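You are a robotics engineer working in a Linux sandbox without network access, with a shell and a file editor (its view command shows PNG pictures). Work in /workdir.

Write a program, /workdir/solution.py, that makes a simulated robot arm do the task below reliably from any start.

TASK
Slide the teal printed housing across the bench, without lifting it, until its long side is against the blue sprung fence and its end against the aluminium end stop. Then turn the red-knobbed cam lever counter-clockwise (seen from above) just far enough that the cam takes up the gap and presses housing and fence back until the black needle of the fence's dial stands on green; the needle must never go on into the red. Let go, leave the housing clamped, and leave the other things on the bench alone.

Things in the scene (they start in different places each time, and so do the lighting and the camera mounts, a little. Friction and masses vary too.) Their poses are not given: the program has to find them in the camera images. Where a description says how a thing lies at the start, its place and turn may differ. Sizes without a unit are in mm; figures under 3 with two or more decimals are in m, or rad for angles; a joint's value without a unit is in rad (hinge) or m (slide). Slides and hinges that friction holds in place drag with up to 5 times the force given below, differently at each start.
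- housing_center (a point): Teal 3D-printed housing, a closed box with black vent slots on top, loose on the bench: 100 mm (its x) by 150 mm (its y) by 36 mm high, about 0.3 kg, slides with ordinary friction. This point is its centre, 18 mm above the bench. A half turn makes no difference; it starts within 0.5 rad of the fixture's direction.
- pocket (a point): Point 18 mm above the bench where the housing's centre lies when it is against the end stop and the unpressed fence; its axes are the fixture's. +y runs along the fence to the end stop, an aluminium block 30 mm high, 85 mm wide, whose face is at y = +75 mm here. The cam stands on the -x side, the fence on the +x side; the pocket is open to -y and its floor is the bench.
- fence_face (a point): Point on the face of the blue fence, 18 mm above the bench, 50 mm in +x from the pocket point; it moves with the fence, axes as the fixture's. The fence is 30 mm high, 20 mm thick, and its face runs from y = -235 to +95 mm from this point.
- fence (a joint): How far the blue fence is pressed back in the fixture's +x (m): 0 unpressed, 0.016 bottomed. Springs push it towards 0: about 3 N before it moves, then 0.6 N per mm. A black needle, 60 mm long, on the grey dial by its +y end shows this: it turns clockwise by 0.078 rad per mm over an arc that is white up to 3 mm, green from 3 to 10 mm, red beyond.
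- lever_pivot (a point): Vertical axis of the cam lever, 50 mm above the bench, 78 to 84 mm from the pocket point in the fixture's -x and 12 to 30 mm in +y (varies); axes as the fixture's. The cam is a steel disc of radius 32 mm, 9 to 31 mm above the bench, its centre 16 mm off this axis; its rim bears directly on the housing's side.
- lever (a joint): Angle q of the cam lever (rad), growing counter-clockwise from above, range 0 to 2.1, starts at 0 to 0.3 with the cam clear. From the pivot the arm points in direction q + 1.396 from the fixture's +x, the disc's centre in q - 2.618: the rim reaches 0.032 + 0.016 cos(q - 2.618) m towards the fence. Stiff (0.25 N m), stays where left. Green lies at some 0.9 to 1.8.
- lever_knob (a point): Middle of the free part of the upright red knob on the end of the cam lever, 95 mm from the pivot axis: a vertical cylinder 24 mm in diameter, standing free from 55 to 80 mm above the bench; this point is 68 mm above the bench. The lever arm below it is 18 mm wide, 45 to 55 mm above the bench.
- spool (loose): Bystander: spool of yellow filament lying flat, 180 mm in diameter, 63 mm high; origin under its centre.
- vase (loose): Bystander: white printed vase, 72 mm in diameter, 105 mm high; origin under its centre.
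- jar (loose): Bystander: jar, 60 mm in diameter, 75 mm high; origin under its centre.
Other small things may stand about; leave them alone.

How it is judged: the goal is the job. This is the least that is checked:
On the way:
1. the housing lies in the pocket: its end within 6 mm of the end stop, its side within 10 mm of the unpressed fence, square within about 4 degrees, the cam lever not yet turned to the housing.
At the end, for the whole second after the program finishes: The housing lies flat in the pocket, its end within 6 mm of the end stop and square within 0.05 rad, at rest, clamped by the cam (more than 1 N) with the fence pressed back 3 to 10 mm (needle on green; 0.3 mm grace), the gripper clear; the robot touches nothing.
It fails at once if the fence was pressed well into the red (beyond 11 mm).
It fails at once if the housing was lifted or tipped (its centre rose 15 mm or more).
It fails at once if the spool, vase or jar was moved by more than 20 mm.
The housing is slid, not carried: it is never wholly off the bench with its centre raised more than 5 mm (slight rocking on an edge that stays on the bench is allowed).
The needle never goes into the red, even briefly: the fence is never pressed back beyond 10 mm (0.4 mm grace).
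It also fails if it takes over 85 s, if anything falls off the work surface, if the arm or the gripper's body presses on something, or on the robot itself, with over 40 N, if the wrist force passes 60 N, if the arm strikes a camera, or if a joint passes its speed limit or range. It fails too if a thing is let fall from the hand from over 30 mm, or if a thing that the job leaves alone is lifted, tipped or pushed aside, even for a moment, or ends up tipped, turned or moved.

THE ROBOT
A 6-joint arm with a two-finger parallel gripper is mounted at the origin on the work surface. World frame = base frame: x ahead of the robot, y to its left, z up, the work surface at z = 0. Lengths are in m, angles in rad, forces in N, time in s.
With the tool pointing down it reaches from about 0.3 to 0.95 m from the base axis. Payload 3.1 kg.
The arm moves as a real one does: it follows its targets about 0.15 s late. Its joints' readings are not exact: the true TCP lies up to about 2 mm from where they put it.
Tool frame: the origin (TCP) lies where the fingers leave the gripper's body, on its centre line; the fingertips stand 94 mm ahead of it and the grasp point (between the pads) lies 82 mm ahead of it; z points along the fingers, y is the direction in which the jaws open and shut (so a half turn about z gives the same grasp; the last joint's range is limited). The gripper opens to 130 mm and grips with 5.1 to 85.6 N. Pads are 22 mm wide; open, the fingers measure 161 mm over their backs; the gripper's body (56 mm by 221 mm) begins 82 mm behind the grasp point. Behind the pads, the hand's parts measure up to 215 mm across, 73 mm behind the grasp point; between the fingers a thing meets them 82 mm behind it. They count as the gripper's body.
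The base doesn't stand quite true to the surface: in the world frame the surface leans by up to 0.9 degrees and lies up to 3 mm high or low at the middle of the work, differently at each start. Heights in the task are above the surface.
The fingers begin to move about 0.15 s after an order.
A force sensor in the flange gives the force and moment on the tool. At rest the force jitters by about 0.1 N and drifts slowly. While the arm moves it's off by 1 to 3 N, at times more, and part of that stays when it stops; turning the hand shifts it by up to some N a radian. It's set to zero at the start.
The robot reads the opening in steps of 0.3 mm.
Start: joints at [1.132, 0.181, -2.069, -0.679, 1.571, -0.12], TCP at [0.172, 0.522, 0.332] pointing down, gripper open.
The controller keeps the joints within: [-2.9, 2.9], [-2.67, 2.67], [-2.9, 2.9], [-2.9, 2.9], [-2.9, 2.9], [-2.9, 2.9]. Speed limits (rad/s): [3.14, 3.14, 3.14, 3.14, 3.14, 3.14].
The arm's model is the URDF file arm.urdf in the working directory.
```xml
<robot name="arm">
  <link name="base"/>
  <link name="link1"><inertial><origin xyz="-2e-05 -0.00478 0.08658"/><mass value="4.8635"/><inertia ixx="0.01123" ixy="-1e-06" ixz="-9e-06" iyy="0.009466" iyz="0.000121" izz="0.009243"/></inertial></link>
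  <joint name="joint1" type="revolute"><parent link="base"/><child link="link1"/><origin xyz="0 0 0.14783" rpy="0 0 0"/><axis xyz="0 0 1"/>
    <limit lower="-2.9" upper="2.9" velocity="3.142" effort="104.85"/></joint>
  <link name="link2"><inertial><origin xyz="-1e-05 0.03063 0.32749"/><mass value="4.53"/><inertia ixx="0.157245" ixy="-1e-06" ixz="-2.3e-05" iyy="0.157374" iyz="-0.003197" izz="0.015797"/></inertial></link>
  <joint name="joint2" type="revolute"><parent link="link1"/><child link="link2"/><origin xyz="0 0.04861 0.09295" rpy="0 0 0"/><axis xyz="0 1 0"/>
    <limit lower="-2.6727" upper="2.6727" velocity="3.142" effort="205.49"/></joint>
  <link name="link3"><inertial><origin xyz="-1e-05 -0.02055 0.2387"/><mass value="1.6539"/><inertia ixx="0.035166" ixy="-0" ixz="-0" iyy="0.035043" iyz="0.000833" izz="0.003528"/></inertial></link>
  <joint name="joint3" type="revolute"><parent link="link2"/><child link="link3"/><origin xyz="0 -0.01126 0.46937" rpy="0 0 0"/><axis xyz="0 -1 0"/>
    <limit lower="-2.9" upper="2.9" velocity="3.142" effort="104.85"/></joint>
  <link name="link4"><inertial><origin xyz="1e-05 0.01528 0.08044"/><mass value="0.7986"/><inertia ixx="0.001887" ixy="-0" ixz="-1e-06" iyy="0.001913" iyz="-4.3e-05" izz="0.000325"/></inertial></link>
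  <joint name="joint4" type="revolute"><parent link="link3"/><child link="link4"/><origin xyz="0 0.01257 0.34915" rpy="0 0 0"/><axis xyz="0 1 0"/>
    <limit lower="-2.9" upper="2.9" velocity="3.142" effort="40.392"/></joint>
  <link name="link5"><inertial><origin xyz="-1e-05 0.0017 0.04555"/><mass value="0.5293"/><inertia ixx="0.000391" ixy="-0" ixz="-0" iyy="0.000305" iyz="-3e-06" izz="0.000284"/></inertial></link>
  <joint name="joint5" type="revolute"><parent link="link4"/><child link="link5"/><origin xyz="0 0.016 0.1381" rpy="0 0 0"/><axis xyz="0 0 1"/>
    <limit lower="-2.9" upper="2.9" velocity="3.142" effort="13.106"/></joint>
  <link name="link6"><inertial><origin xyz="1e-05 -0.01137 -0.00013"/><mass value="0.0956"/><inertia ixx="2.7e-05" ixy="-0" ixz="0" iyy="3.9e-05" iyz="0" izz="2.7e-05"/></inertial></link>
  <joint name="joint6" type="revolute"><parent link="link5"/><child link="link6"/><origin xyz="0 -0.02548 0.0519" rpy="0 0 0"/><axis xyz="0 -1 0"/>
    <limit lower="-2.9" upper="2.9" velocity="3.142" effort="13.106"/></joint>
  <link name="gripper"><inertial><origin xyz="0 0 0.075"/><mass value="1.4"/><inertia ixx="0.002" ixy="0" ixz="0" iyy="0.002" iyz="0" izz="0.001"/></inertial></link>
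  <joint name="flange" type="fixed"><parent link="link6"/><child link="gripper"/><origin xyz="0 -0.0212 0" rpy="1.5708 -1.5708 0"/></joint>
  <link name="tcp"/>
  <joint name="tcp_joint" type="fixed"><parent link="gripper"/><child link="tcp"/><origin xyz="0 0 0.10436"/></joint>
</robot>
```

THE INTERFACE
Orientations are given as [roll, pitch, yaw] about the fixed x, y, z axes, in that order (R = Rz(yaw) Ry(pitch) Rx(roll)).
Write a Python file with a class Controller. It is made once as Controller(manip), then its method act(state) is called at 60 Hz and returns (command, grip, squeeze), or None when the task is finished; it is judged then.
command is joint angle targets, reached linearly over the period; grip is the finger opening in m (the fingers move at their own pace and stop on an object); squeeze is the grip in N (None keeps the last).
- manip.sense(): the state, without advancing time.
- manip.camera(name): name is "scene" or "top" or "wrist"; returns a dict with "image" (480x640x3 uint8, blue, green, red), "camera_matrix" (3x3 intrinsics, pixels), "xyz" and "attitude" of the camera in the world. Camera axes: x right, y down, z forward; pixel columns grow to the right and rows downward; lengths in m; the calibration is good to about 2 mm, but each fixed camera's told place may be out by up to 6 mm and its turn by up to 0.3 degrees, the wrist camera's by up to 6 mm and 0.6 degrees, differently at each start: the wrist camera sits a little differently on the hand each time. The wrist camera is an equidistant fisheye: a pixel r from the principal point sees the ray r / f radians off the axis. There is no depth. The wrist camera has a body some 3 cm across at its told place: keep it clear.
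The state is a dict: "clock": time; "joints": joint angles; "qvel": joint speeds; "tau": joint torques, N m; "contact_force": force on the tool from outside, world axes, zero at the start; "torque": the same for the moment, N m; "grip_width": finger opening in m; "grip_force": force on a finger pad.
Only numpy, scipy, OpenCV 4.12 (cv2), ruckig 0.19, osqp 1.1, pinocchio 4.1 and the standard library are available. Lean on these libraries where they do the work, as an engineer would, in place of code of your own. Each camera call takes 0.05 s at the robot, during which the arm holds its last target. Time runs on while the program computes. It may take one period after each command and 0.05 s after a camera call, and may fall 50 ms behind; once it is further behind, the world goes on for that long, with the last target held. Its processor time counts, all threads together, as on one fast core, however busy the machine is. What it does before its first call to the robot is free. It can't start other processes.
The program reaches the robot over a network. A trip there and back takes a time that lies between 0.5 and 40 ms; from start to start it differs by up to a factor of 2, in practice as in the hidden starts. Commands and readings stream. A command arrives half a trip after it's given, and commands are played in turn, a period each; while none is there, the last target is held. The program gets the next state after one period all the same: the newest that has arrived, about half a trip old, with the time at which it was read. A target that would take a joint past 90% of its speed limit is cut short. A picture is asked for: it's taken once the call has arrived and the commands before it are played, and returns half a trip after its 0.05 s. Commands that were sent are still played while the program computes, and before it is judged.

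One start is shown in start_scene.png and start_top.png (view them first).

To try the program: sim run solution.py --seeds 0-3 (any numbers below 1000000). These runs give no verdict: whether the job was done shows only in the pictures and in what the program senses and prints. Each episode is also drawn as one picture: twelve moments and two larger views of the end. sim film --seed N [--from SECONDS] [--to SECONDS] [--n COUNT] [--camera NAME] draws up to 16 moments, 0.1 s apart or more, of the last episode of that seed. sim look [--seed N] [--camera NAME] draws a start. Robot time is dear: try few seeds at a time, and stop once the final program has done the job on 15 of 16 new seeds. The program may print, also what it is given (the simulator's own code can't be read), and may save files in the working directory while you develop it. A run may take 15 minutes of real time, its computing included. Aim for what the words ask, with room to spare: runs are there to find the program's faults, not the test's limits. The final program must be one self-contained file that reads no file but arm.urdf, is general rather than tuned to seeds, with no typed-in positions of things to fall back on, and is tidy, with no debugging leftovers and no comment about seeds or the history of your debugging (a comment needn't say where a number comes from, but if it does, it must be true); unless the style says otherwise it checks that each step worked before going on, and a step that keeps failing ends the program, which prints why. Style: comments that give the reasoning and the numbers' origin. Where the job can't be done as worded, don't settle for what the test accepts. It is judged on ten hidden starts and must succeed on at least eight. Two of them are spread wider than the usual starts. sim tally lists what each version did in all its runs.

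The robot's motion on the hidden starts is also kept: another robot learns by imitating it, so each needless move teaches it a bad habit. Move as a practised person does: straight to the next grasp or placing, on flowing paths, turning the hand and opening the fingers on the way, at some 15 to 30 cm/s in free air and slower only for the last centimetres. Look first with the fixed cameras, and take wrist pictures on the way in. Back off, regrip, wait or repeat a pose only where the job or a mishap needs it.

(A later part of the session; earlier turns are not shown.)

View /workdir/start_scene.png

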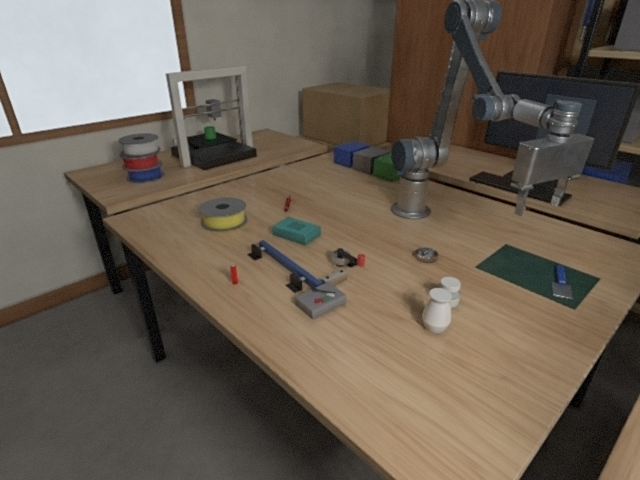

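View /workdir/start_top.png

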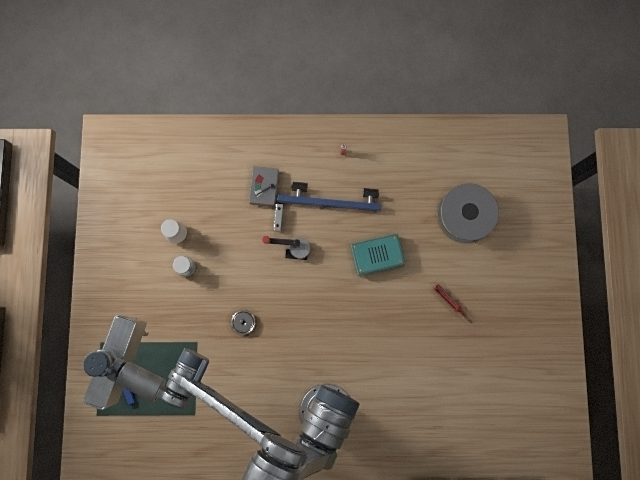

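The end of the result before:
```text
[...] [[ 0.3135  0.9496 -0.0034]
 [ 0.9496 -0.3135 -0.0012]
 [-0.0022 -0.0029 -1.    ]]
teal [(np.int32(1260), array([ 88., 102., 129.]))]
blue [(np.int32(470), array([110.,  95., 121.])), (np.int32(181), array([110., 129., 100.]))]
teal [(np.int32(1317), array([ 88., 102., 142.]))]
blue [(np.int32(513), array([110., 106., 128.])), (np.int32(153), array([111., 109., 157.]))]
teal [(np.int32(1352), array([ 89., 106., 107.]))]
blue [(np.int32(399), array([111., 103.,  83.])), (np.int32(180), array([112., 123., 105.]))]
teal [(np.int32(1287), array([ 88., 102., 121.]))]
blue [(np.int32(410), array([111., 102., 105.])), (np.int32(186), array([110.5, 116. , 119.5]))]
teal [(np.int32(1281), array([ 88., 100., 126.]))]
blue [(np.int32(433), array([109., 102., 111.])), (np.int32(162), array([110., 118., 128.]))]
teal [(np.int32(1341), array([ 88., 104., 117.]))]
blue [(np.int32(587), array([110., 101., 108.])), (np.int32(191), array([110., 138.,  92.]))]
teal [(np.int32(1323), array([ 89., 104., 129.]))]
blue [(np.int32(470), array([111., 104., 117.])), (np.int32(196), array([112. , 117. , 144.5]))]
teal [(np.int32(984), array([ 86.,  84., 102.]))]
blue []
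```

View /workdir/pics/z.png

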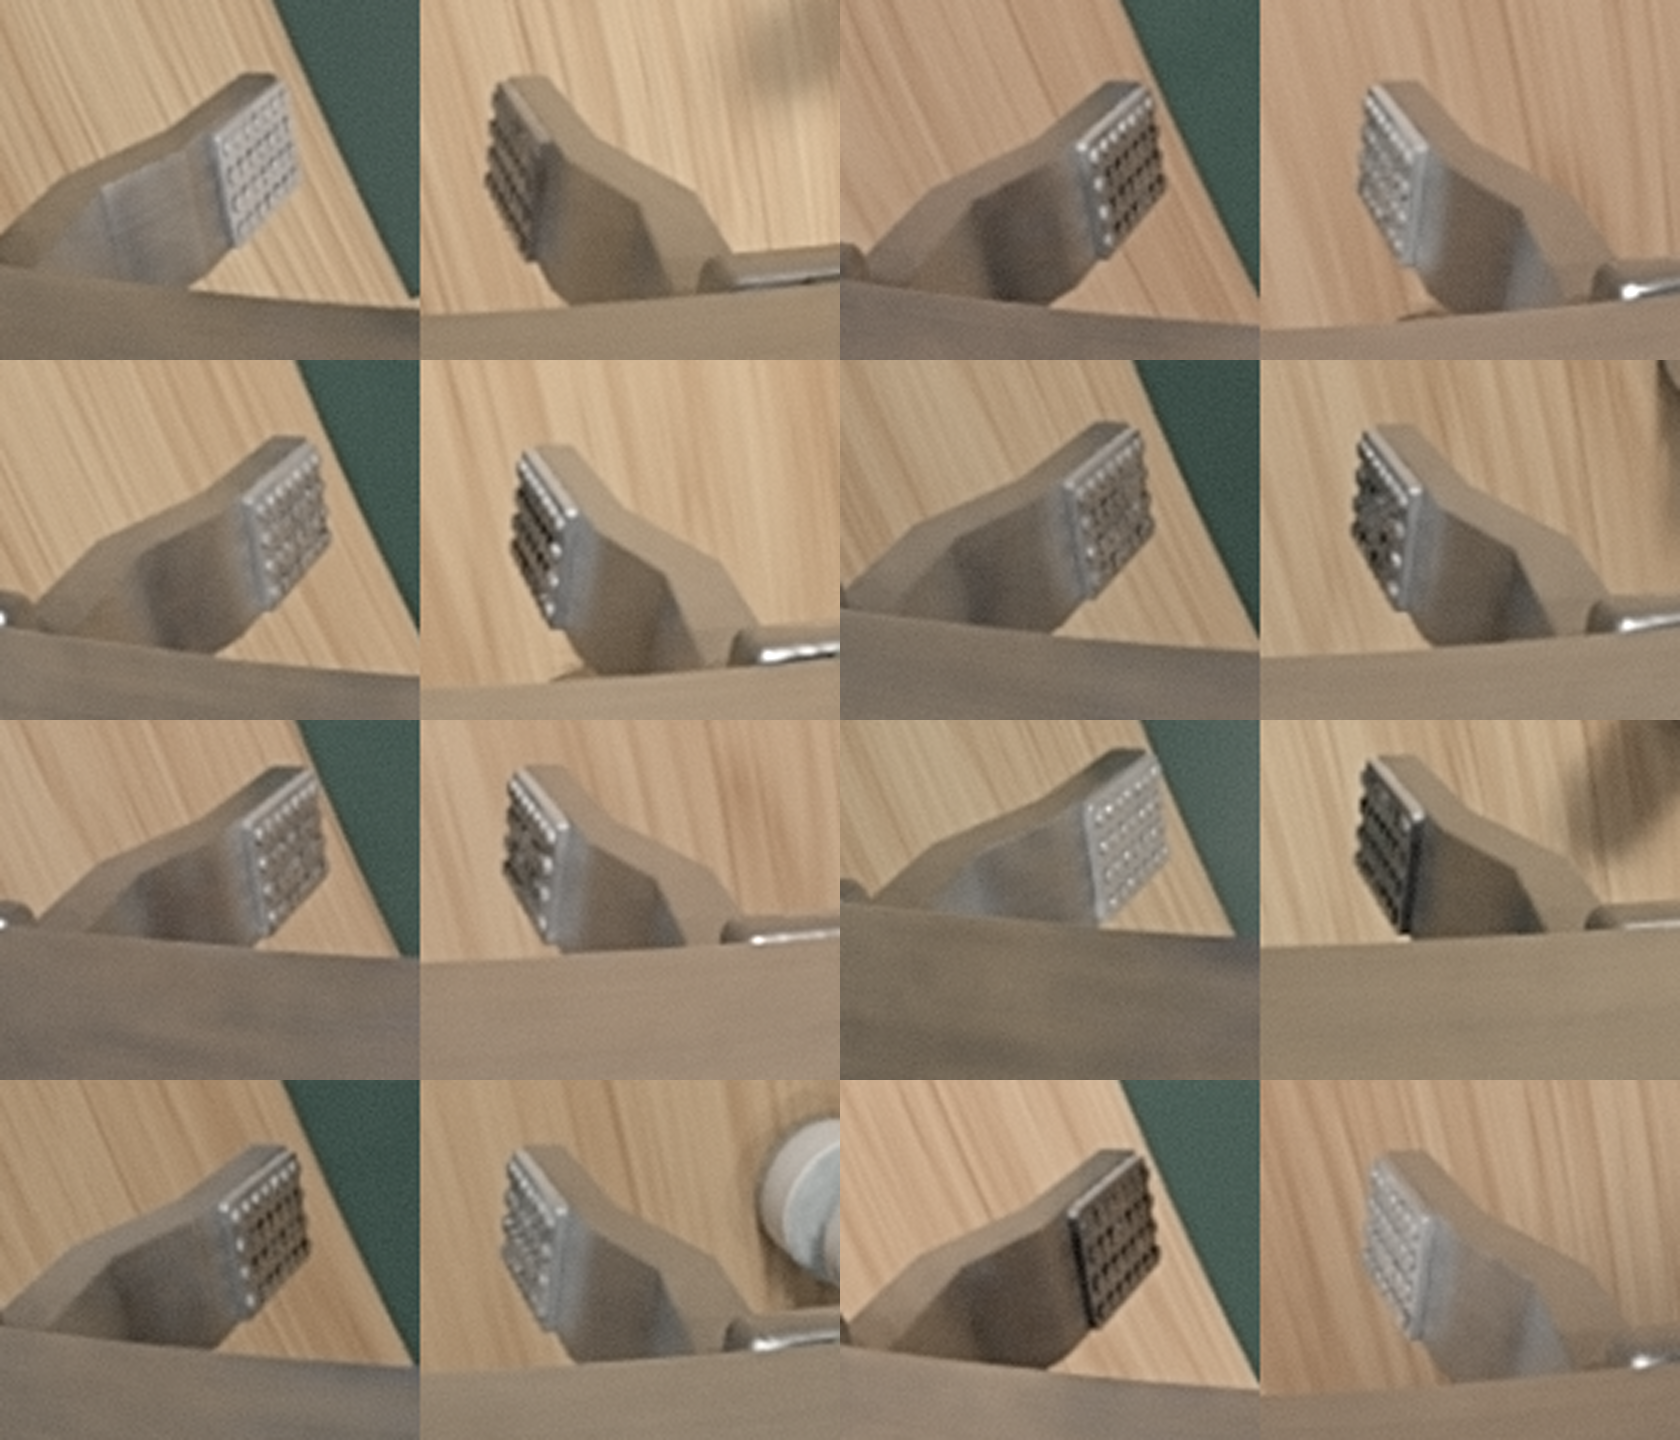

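```bash
cd /workdir; cat > dev/hover.py <<'E'
import numpy as np, pickle, cv2, pinocchio as pin, time
from scipy.spatial.transform import Rotation as Ro
def back(c,uv,z):
    K=np.array(c['camera_matrix']);R=Ro.from_euler('xyz',c['attitude']).as_matrix();o=np.array(c['xyz'])
    r=np.c_[(uv-K[:2,2])/K[0,0],np.ones(len(uv))]@R.T
    return (o+r*((z-o[2])/r[:,2:]))[:,:2]
def blob(c,lo,hi,z):
    h=cv2.cvtColor(c['image'],cv2.COLOR_BGR2HSV)
    n,l,s,_=cv2.connectedComponentsWithStats(cv2.inRange(h,lo,hi))
    i=1+np.argmax(s[1:,4]);v,u=np.nonzero(l==i);p=back(c,np.c_[u,v].astype(float),z)
    m=p.mean(0);d=np.linalg.svd(p-m,full_matrices=False)[2][0]
    if d[1]<0:d=-d
    return m,np.arctan2(d[1],d[0])-np.pi/2
def rot(a): return np.array([[np.cos(a),-np.sin(a)],[np.sin(a),np.cos(a)]])
class Controller:
    def __init__(s,m):
        s.m=m;s.mod=pin.buildModelFromUrdf('arm.urdf');s.d=s.mod.createData();s.f=s.mod.getFrameId('tcp')
        s.q=m.sense()['joints'].copy();s.g=s.run();s.grip=.13;s.log=[];s.pics=[]
    def ik(s,p):
        c,n=np.cos(p[3]),np.sin(p[3])
        R=np.array([[-n,c,0],[c,n,0],[0,0,-1.]]);t=p[:3]+[0,0,.094]
        for _ in range(3):
            J=pin.computeFrameJacobian(s.mod,s.d,s.q,s.f,pin.LOCAL_WORLD_ALIGNED);pin.framesForwardKinematics(s.mod,s.d,s.q);T=s.d.oMf[s.f]
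            s.q=s.q+np.linalg.solve(J,np.r_[t-T.translation,pin.log3(R@T.rotation.T)])
    def go(s,p,T):
        p=np.array(p);a=s.p.copy()
        for k in range(1,int(T*60)+1):
            u=k/int(T*60);s.p=a+(p-a)*u**3*(10-15*u+6*u*u);s.ik(s.p);yield
        for k in range(25): yield
        s.snap()
    def snap(s):
        d={c:s.m.camera(c) for c in ("top","scene","wrist")};d['state']=s.m.sense();d['p']=s.p;s.pics.append(d)
    def run(s):
        pin.framesForwardKinematics(s.mod,s.d,s.q);T=s.d.oMf[s.f]
        s.p=np.r_[T.translation-[0,0,.094],np.arctan2(T.rotation[1,1],T.rotation[0,1])]
        s.snap();c=s.pics[0]['top']
        h,ha=blob(c,(75,50,40),(98,255,255),.036);f,fa=blob(c,(102,45,40),(125,255,255),.03)
        o=f+rot(fa)@[-.06,.07];print(o,fa,rot(-fa)@(h-o),ha-fa)
        F=lambda x,y,z,a=0:np.r_[o+rot(fa)@[x,y],z,fa+a]
        yield from s.go(F(-.04,-.03,.19),2.5)
        yield from s.go(F(-.04,-.15,.16),1)
        yield from s.go(np.r_[h+rot(ha)@[0,-.045],.10,ha],1)
        yield from s.go(F(-.02,-.22,.06),1)
        s.grip=.06
        yield from s.go(F(0,-.085,.07),1)
        yield from s.go(F(-.08,.05,.13),1)
        yield from s.go(F(-.08,.115,.10),1)
        yield from s.go(F(-.17,.05,.10,1.25),1.5)
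        pickle.dump((s.pics,s.log),open('data/hover_%.4f.pkl'%fa,'wb'))
    def act(s,st):
        try: next(s.g)
        except StopIteration: return None
        s.log.append((s.p.copy(),s.q.copy(),st))
        return s.q,s.grip,None
E
sim run dev/hover.py --seeds 0-1;sim run dev/hover.py --seeds 7; python - <<'E'
import pickle,glob,cv2,numpy as np
for k,f in enumerate(sorted(glob.glob('data/hover*'))):
    P,L=pickle.load(open(f,'rb'))
    t=[p['wrist']['image'] for p in P[1:]]+[P[-1]['top']['image']]
    cv2.imwrite('pics/h%d.png'%k,np.vstack([np.hstack(t[i:i+3]) for i in (0,3,6)]))
E
```

View /workdir/pics/h0.png

View /workdir/pics/h2.png

```text
seed 0: ran (16.28 s)
  peaks (forces smoothed over 0.04 s; joint_speed as a share of its limit): {'wrist_N': 2.59, 'joint_speed': 0.5}
  printed:
    [0.66698367 0.10975298] -0.19484083453539403 [-0.07081329 -0.18715441] -0.5043582949805048
seed 1: ran (16.32 s, 0.07 s of it while the program computed)
  peaks (forces smoothed over 0.04 s; joint_speed as a share of its limit): {'wrist_N': 2.23, 'joint_speed': 0.55}
  printed:
    [0.60256778 0.03355229] 0.17986436775594328 [-0.06872883 -0.24756073] 0.030365136053303043
seed 0 drawn, picture: /workdir/pics/film_10_0.png
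seed 1 drawn, picture: /workdir/pics/film_10_1.png
2 run
seed 7: ran (16.28 s, 0.07 s of it while the program computed)
  peaks (forces smoothed over 0.04 s; joint_speed as a share of its limit): {'wrist_N': 2.58, 'joint_speed': 0.51}
  printed:
    [0.62873218 0.12511164] -0.10272087002157848 [-0.05698754 -0.22294506] -0.23721378848841557
seed 7 drawn, picture: /workdir/pics/film_11_7.png
1 run
```

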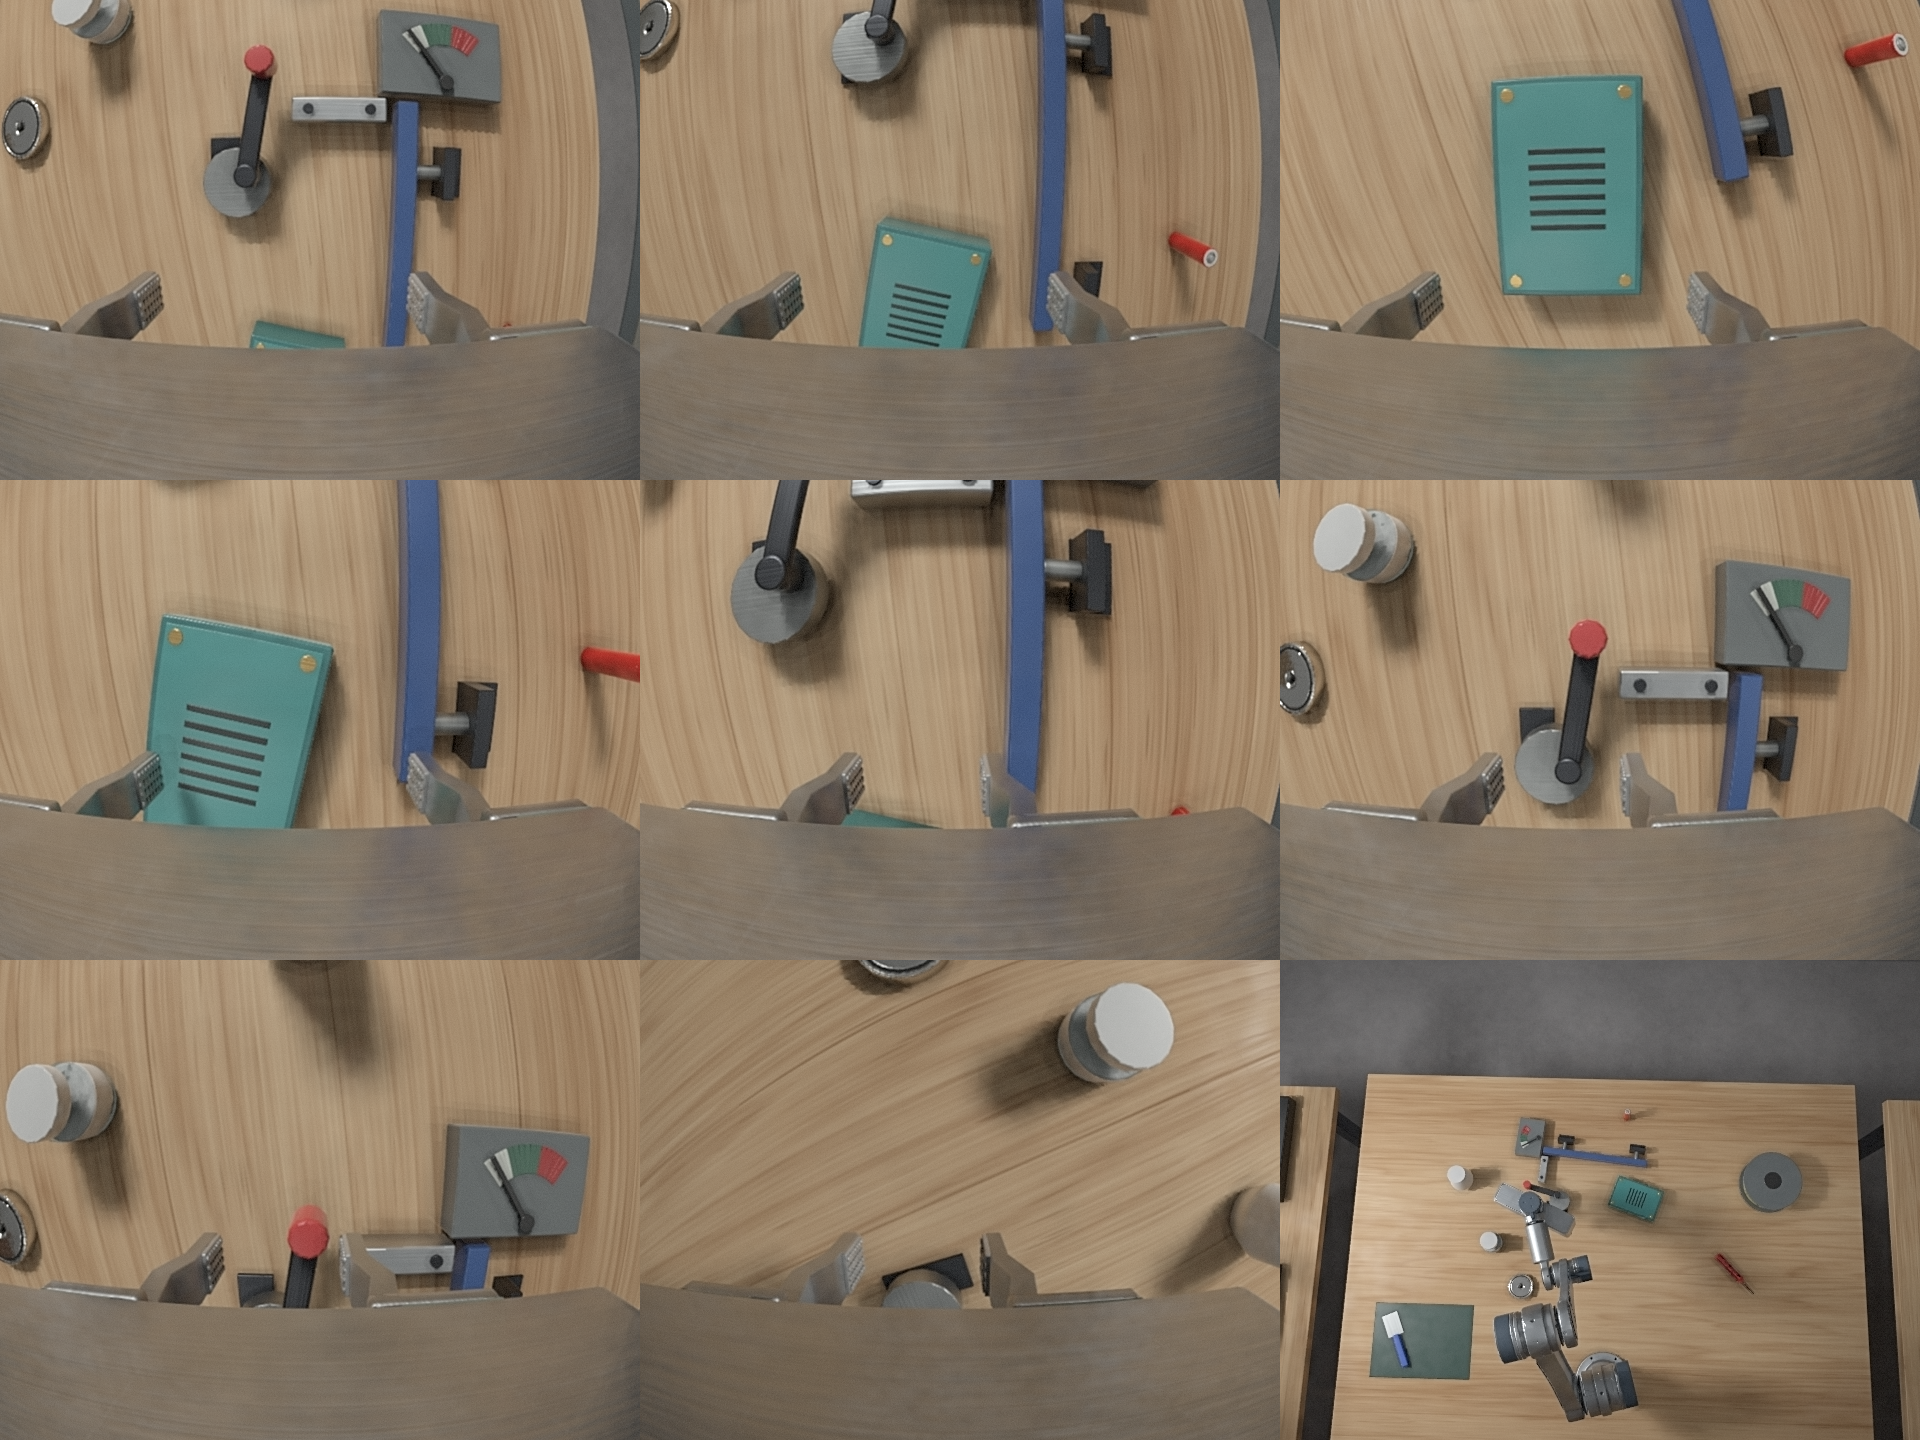

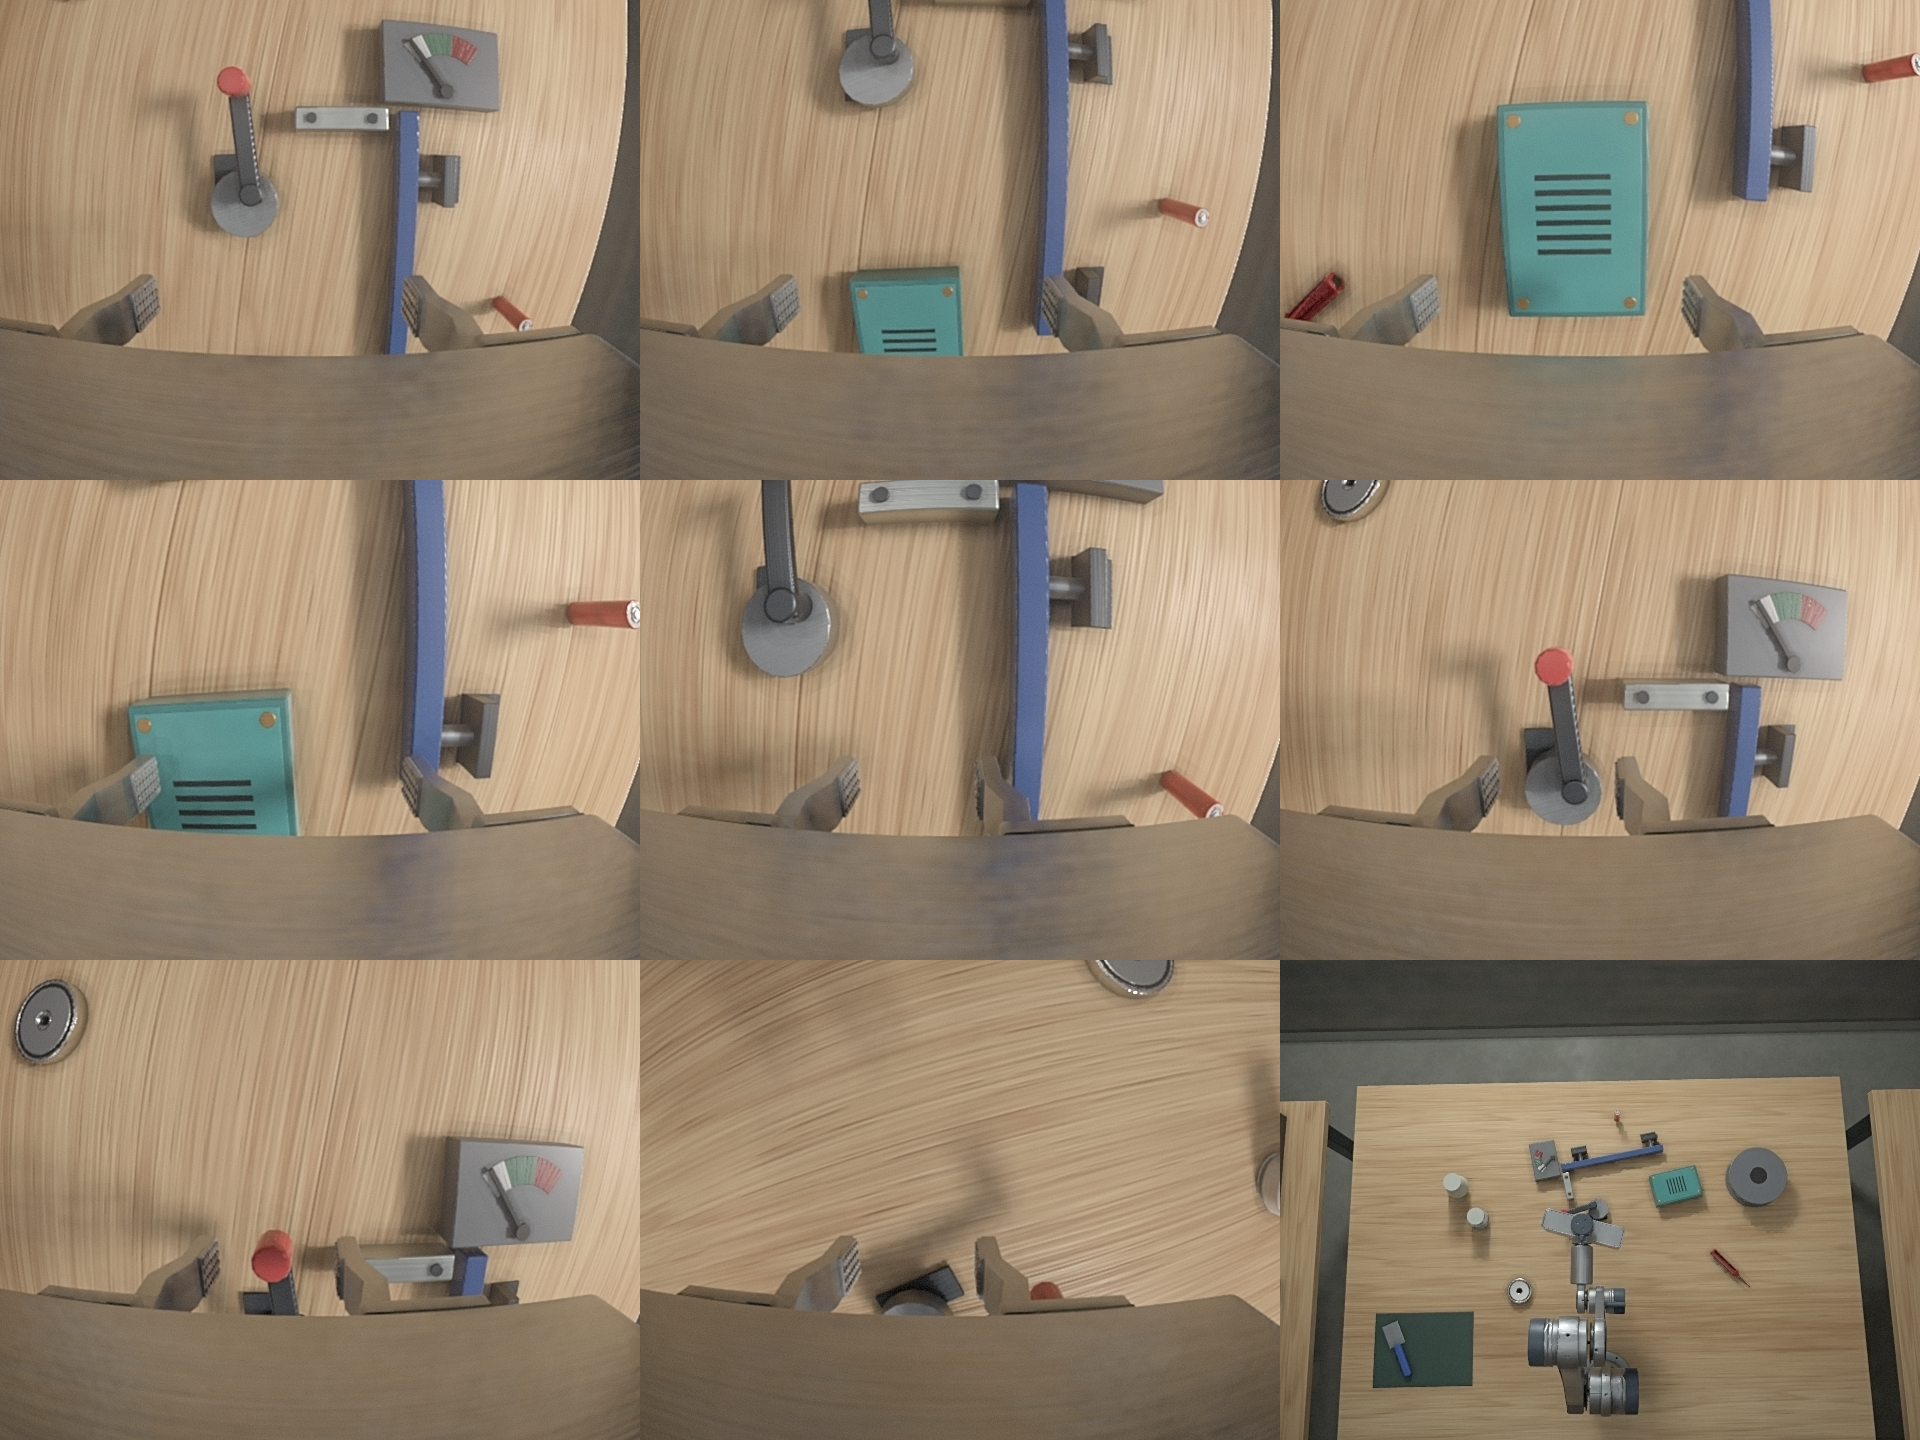

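```bash
cd /workdir; cat > dev/lib.py <<'E'
import pickle,glob,cv2,numpy as np, pinocchio as pin
from scipy.spatial.transform import Rotation as Ro
np.set_printoptions(precision=4,suppress=True,linewidth=160)
mod=pin.buildModelFromUrdf('arm.urdf');da=mod.createData();fid=mod.getFrameId('tcp')
def tip(q):
    pin.framesForwardKinematics(mod,da,q);T=da.oMf[fid]
    return np.r_[T.translation+.094*T.rotation[:,2],np.arctan2(T.rotation[1,1],T.rotation[0,1])]
def proj(c,P,fish):
    K=np.array(c['camera_matrix']);R=Ro.from_euler('xyz',c['attitude']).as_matrix();p=(P-c['xyz'])@R
    if fish:
        r=np.hypot(p[...,0],p[...,1]);k=np.arctan2(r,p[...,2])/r
    else:k=1/p[...,2]
    return p[...,:2]*k[...,None]*K[0,0]+K[:2,2]
def ortho(c,fish,o,a,z,x0,x1,y0,y1,res):
    X,Y=np.meshgrid(np.arange(x0,x1,res),np.arange(y1,y0,-res))
    P=np.stack([o[0]+X*np.cos(a)-Y*np.sin(a),o[1]+X*np.sin(a)+Y*np.cos(a),0*X+z],-1)
    return cv2.remap(c['image'],proj(c,P,fish).astype('f4'),None,cv2.INTER_CUBIC)
E
cat > dev/m3.py <<'E'
from lib import *
out=[]
for f in sorted(glob.glob('data/hover*')):
    P,L=pickle.load(open(f,'rb'))
    p=P[1]['p'];a=p[3];o=p[:2]-np.array([[np.cos(a),-np.sin(a)],[np.sin(a),np.cos(a)]])@[-.04,-.03]
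    out.append(np.hstack([ortho(P[i]['wrist'],1,o,a,.03,-.14,.18,-.05,.2,.0004) for i in (1,6)]))
    print(f)
    for d in P[1:]: print((tip(d['state']['joints'])-d['p'])*1e3,d['state']['contact_force'],d['state']['grip_width'])
cv2.imwrite('pics/z.png',np.vstack(out))
for p,q,s in L[175:270:4]: print(s['clock'],p,tip(s['joints']),s['contact_force'])
print([round(s['grip_width'],4) for p,q,s in L if .061<s['grip_width']<.13])
cv2.imwrite('pics/z2.png',np.vstack([np.hstack([cv2.resize(pickle.load(open(f,'rb'))[0][i]['wrist']['image'][y:y+220,x:x+220],None,fx=3,fy=3,interpolation=cv2.INTER_CUBIC) for i,x,y in((3,190,60),(6,180,130),(7,420,130))]) for f in sorted(glob.glob('data/hover*'))]))
E
PYTHONPATH=dev python dev/m3.py
```

View /workdir/pics/z.png

View /workdir/pics/z2.png

```text
Traceback (most recent call last):
  File "/workdir/dev/m3.py", line 1, in <module>
    from lib import *
  File "/workdir/dev/lib.py", line 1, in <module>
    import pickle,glob,cv2,numpy as np, pinocchio as pin
ModuleNotFoundError: No module named 'cv2'
```

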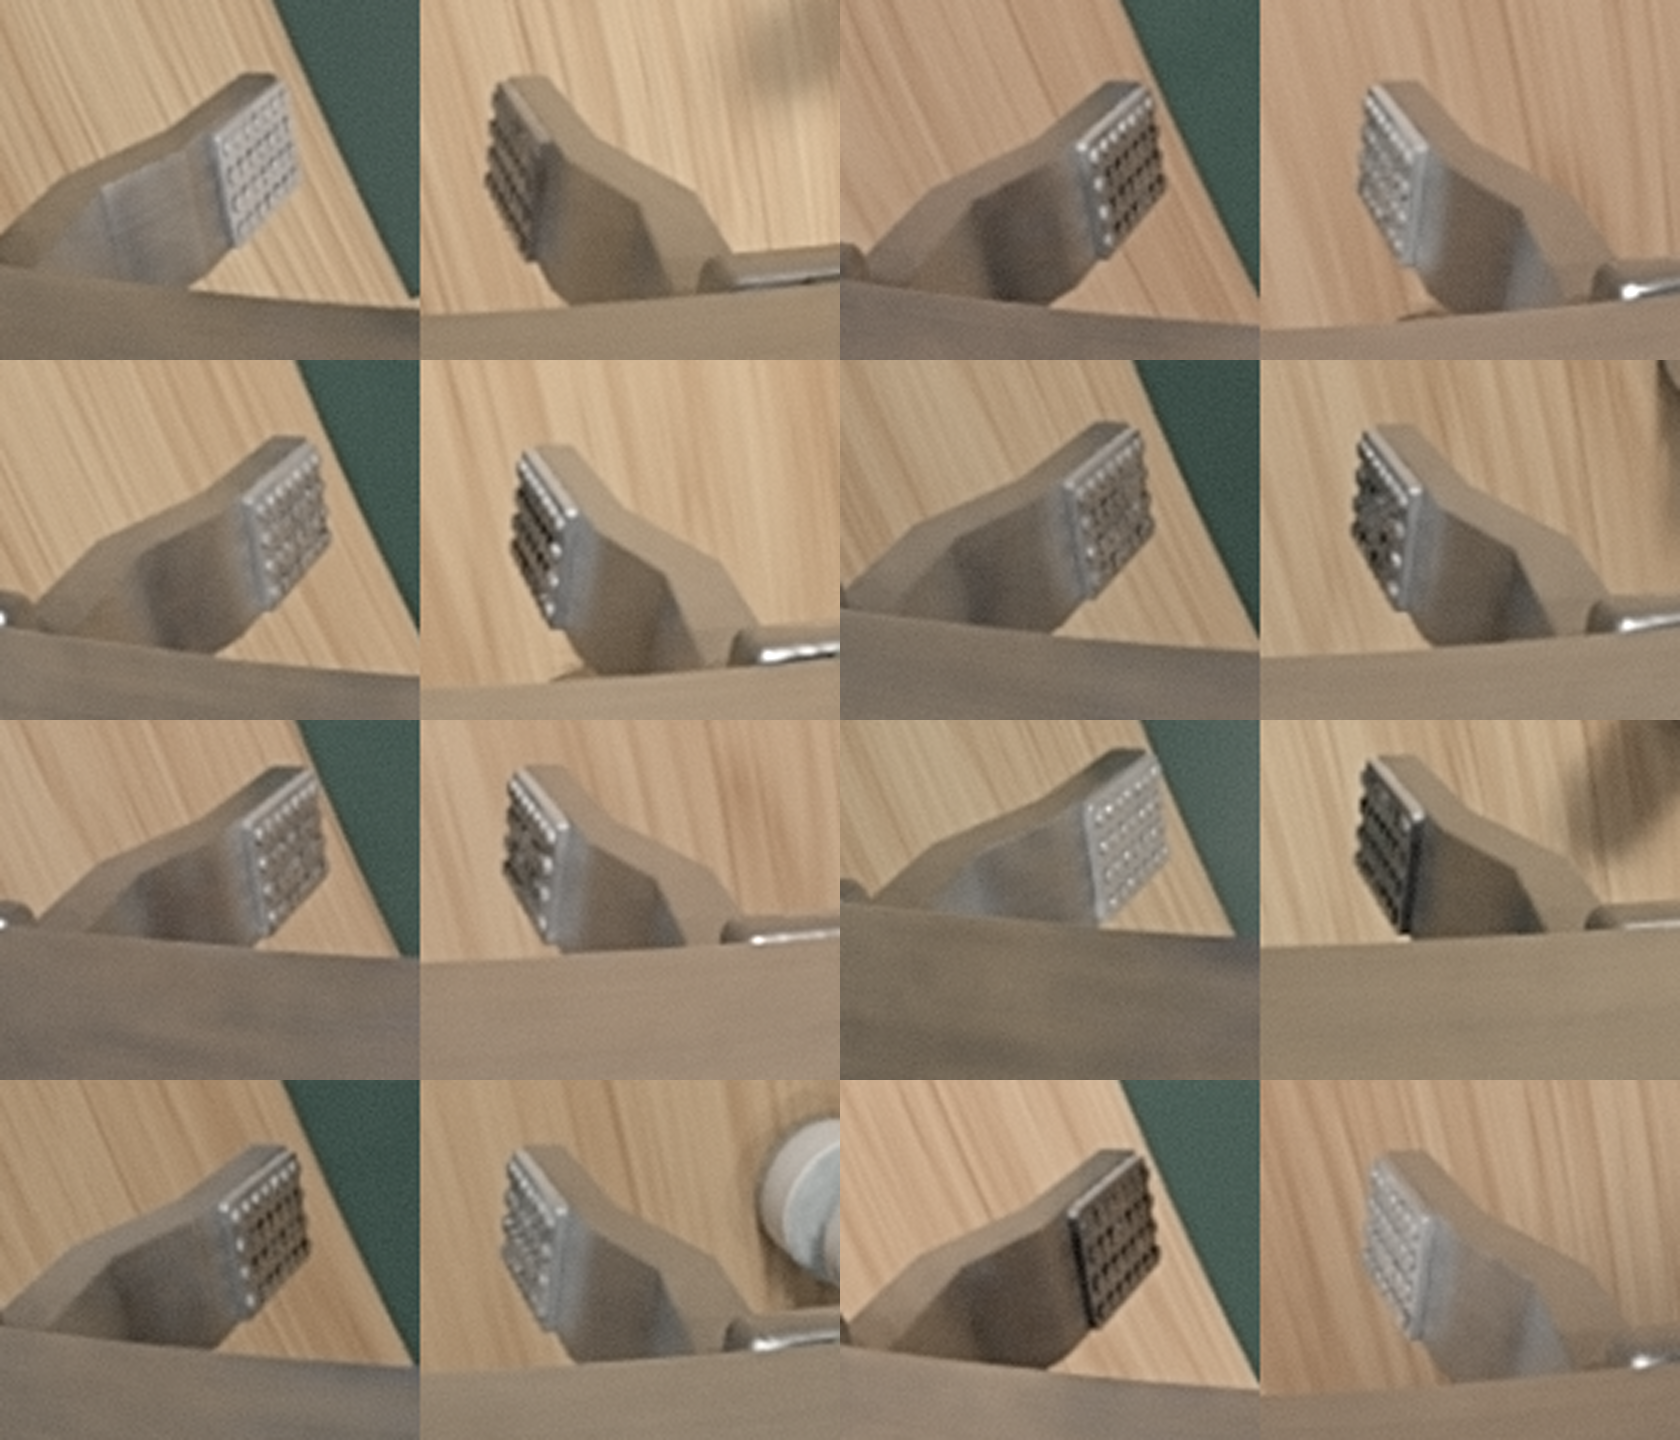

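```text
The path /workdir/pics/z2.png does not exist. Please provide a valid path.
```

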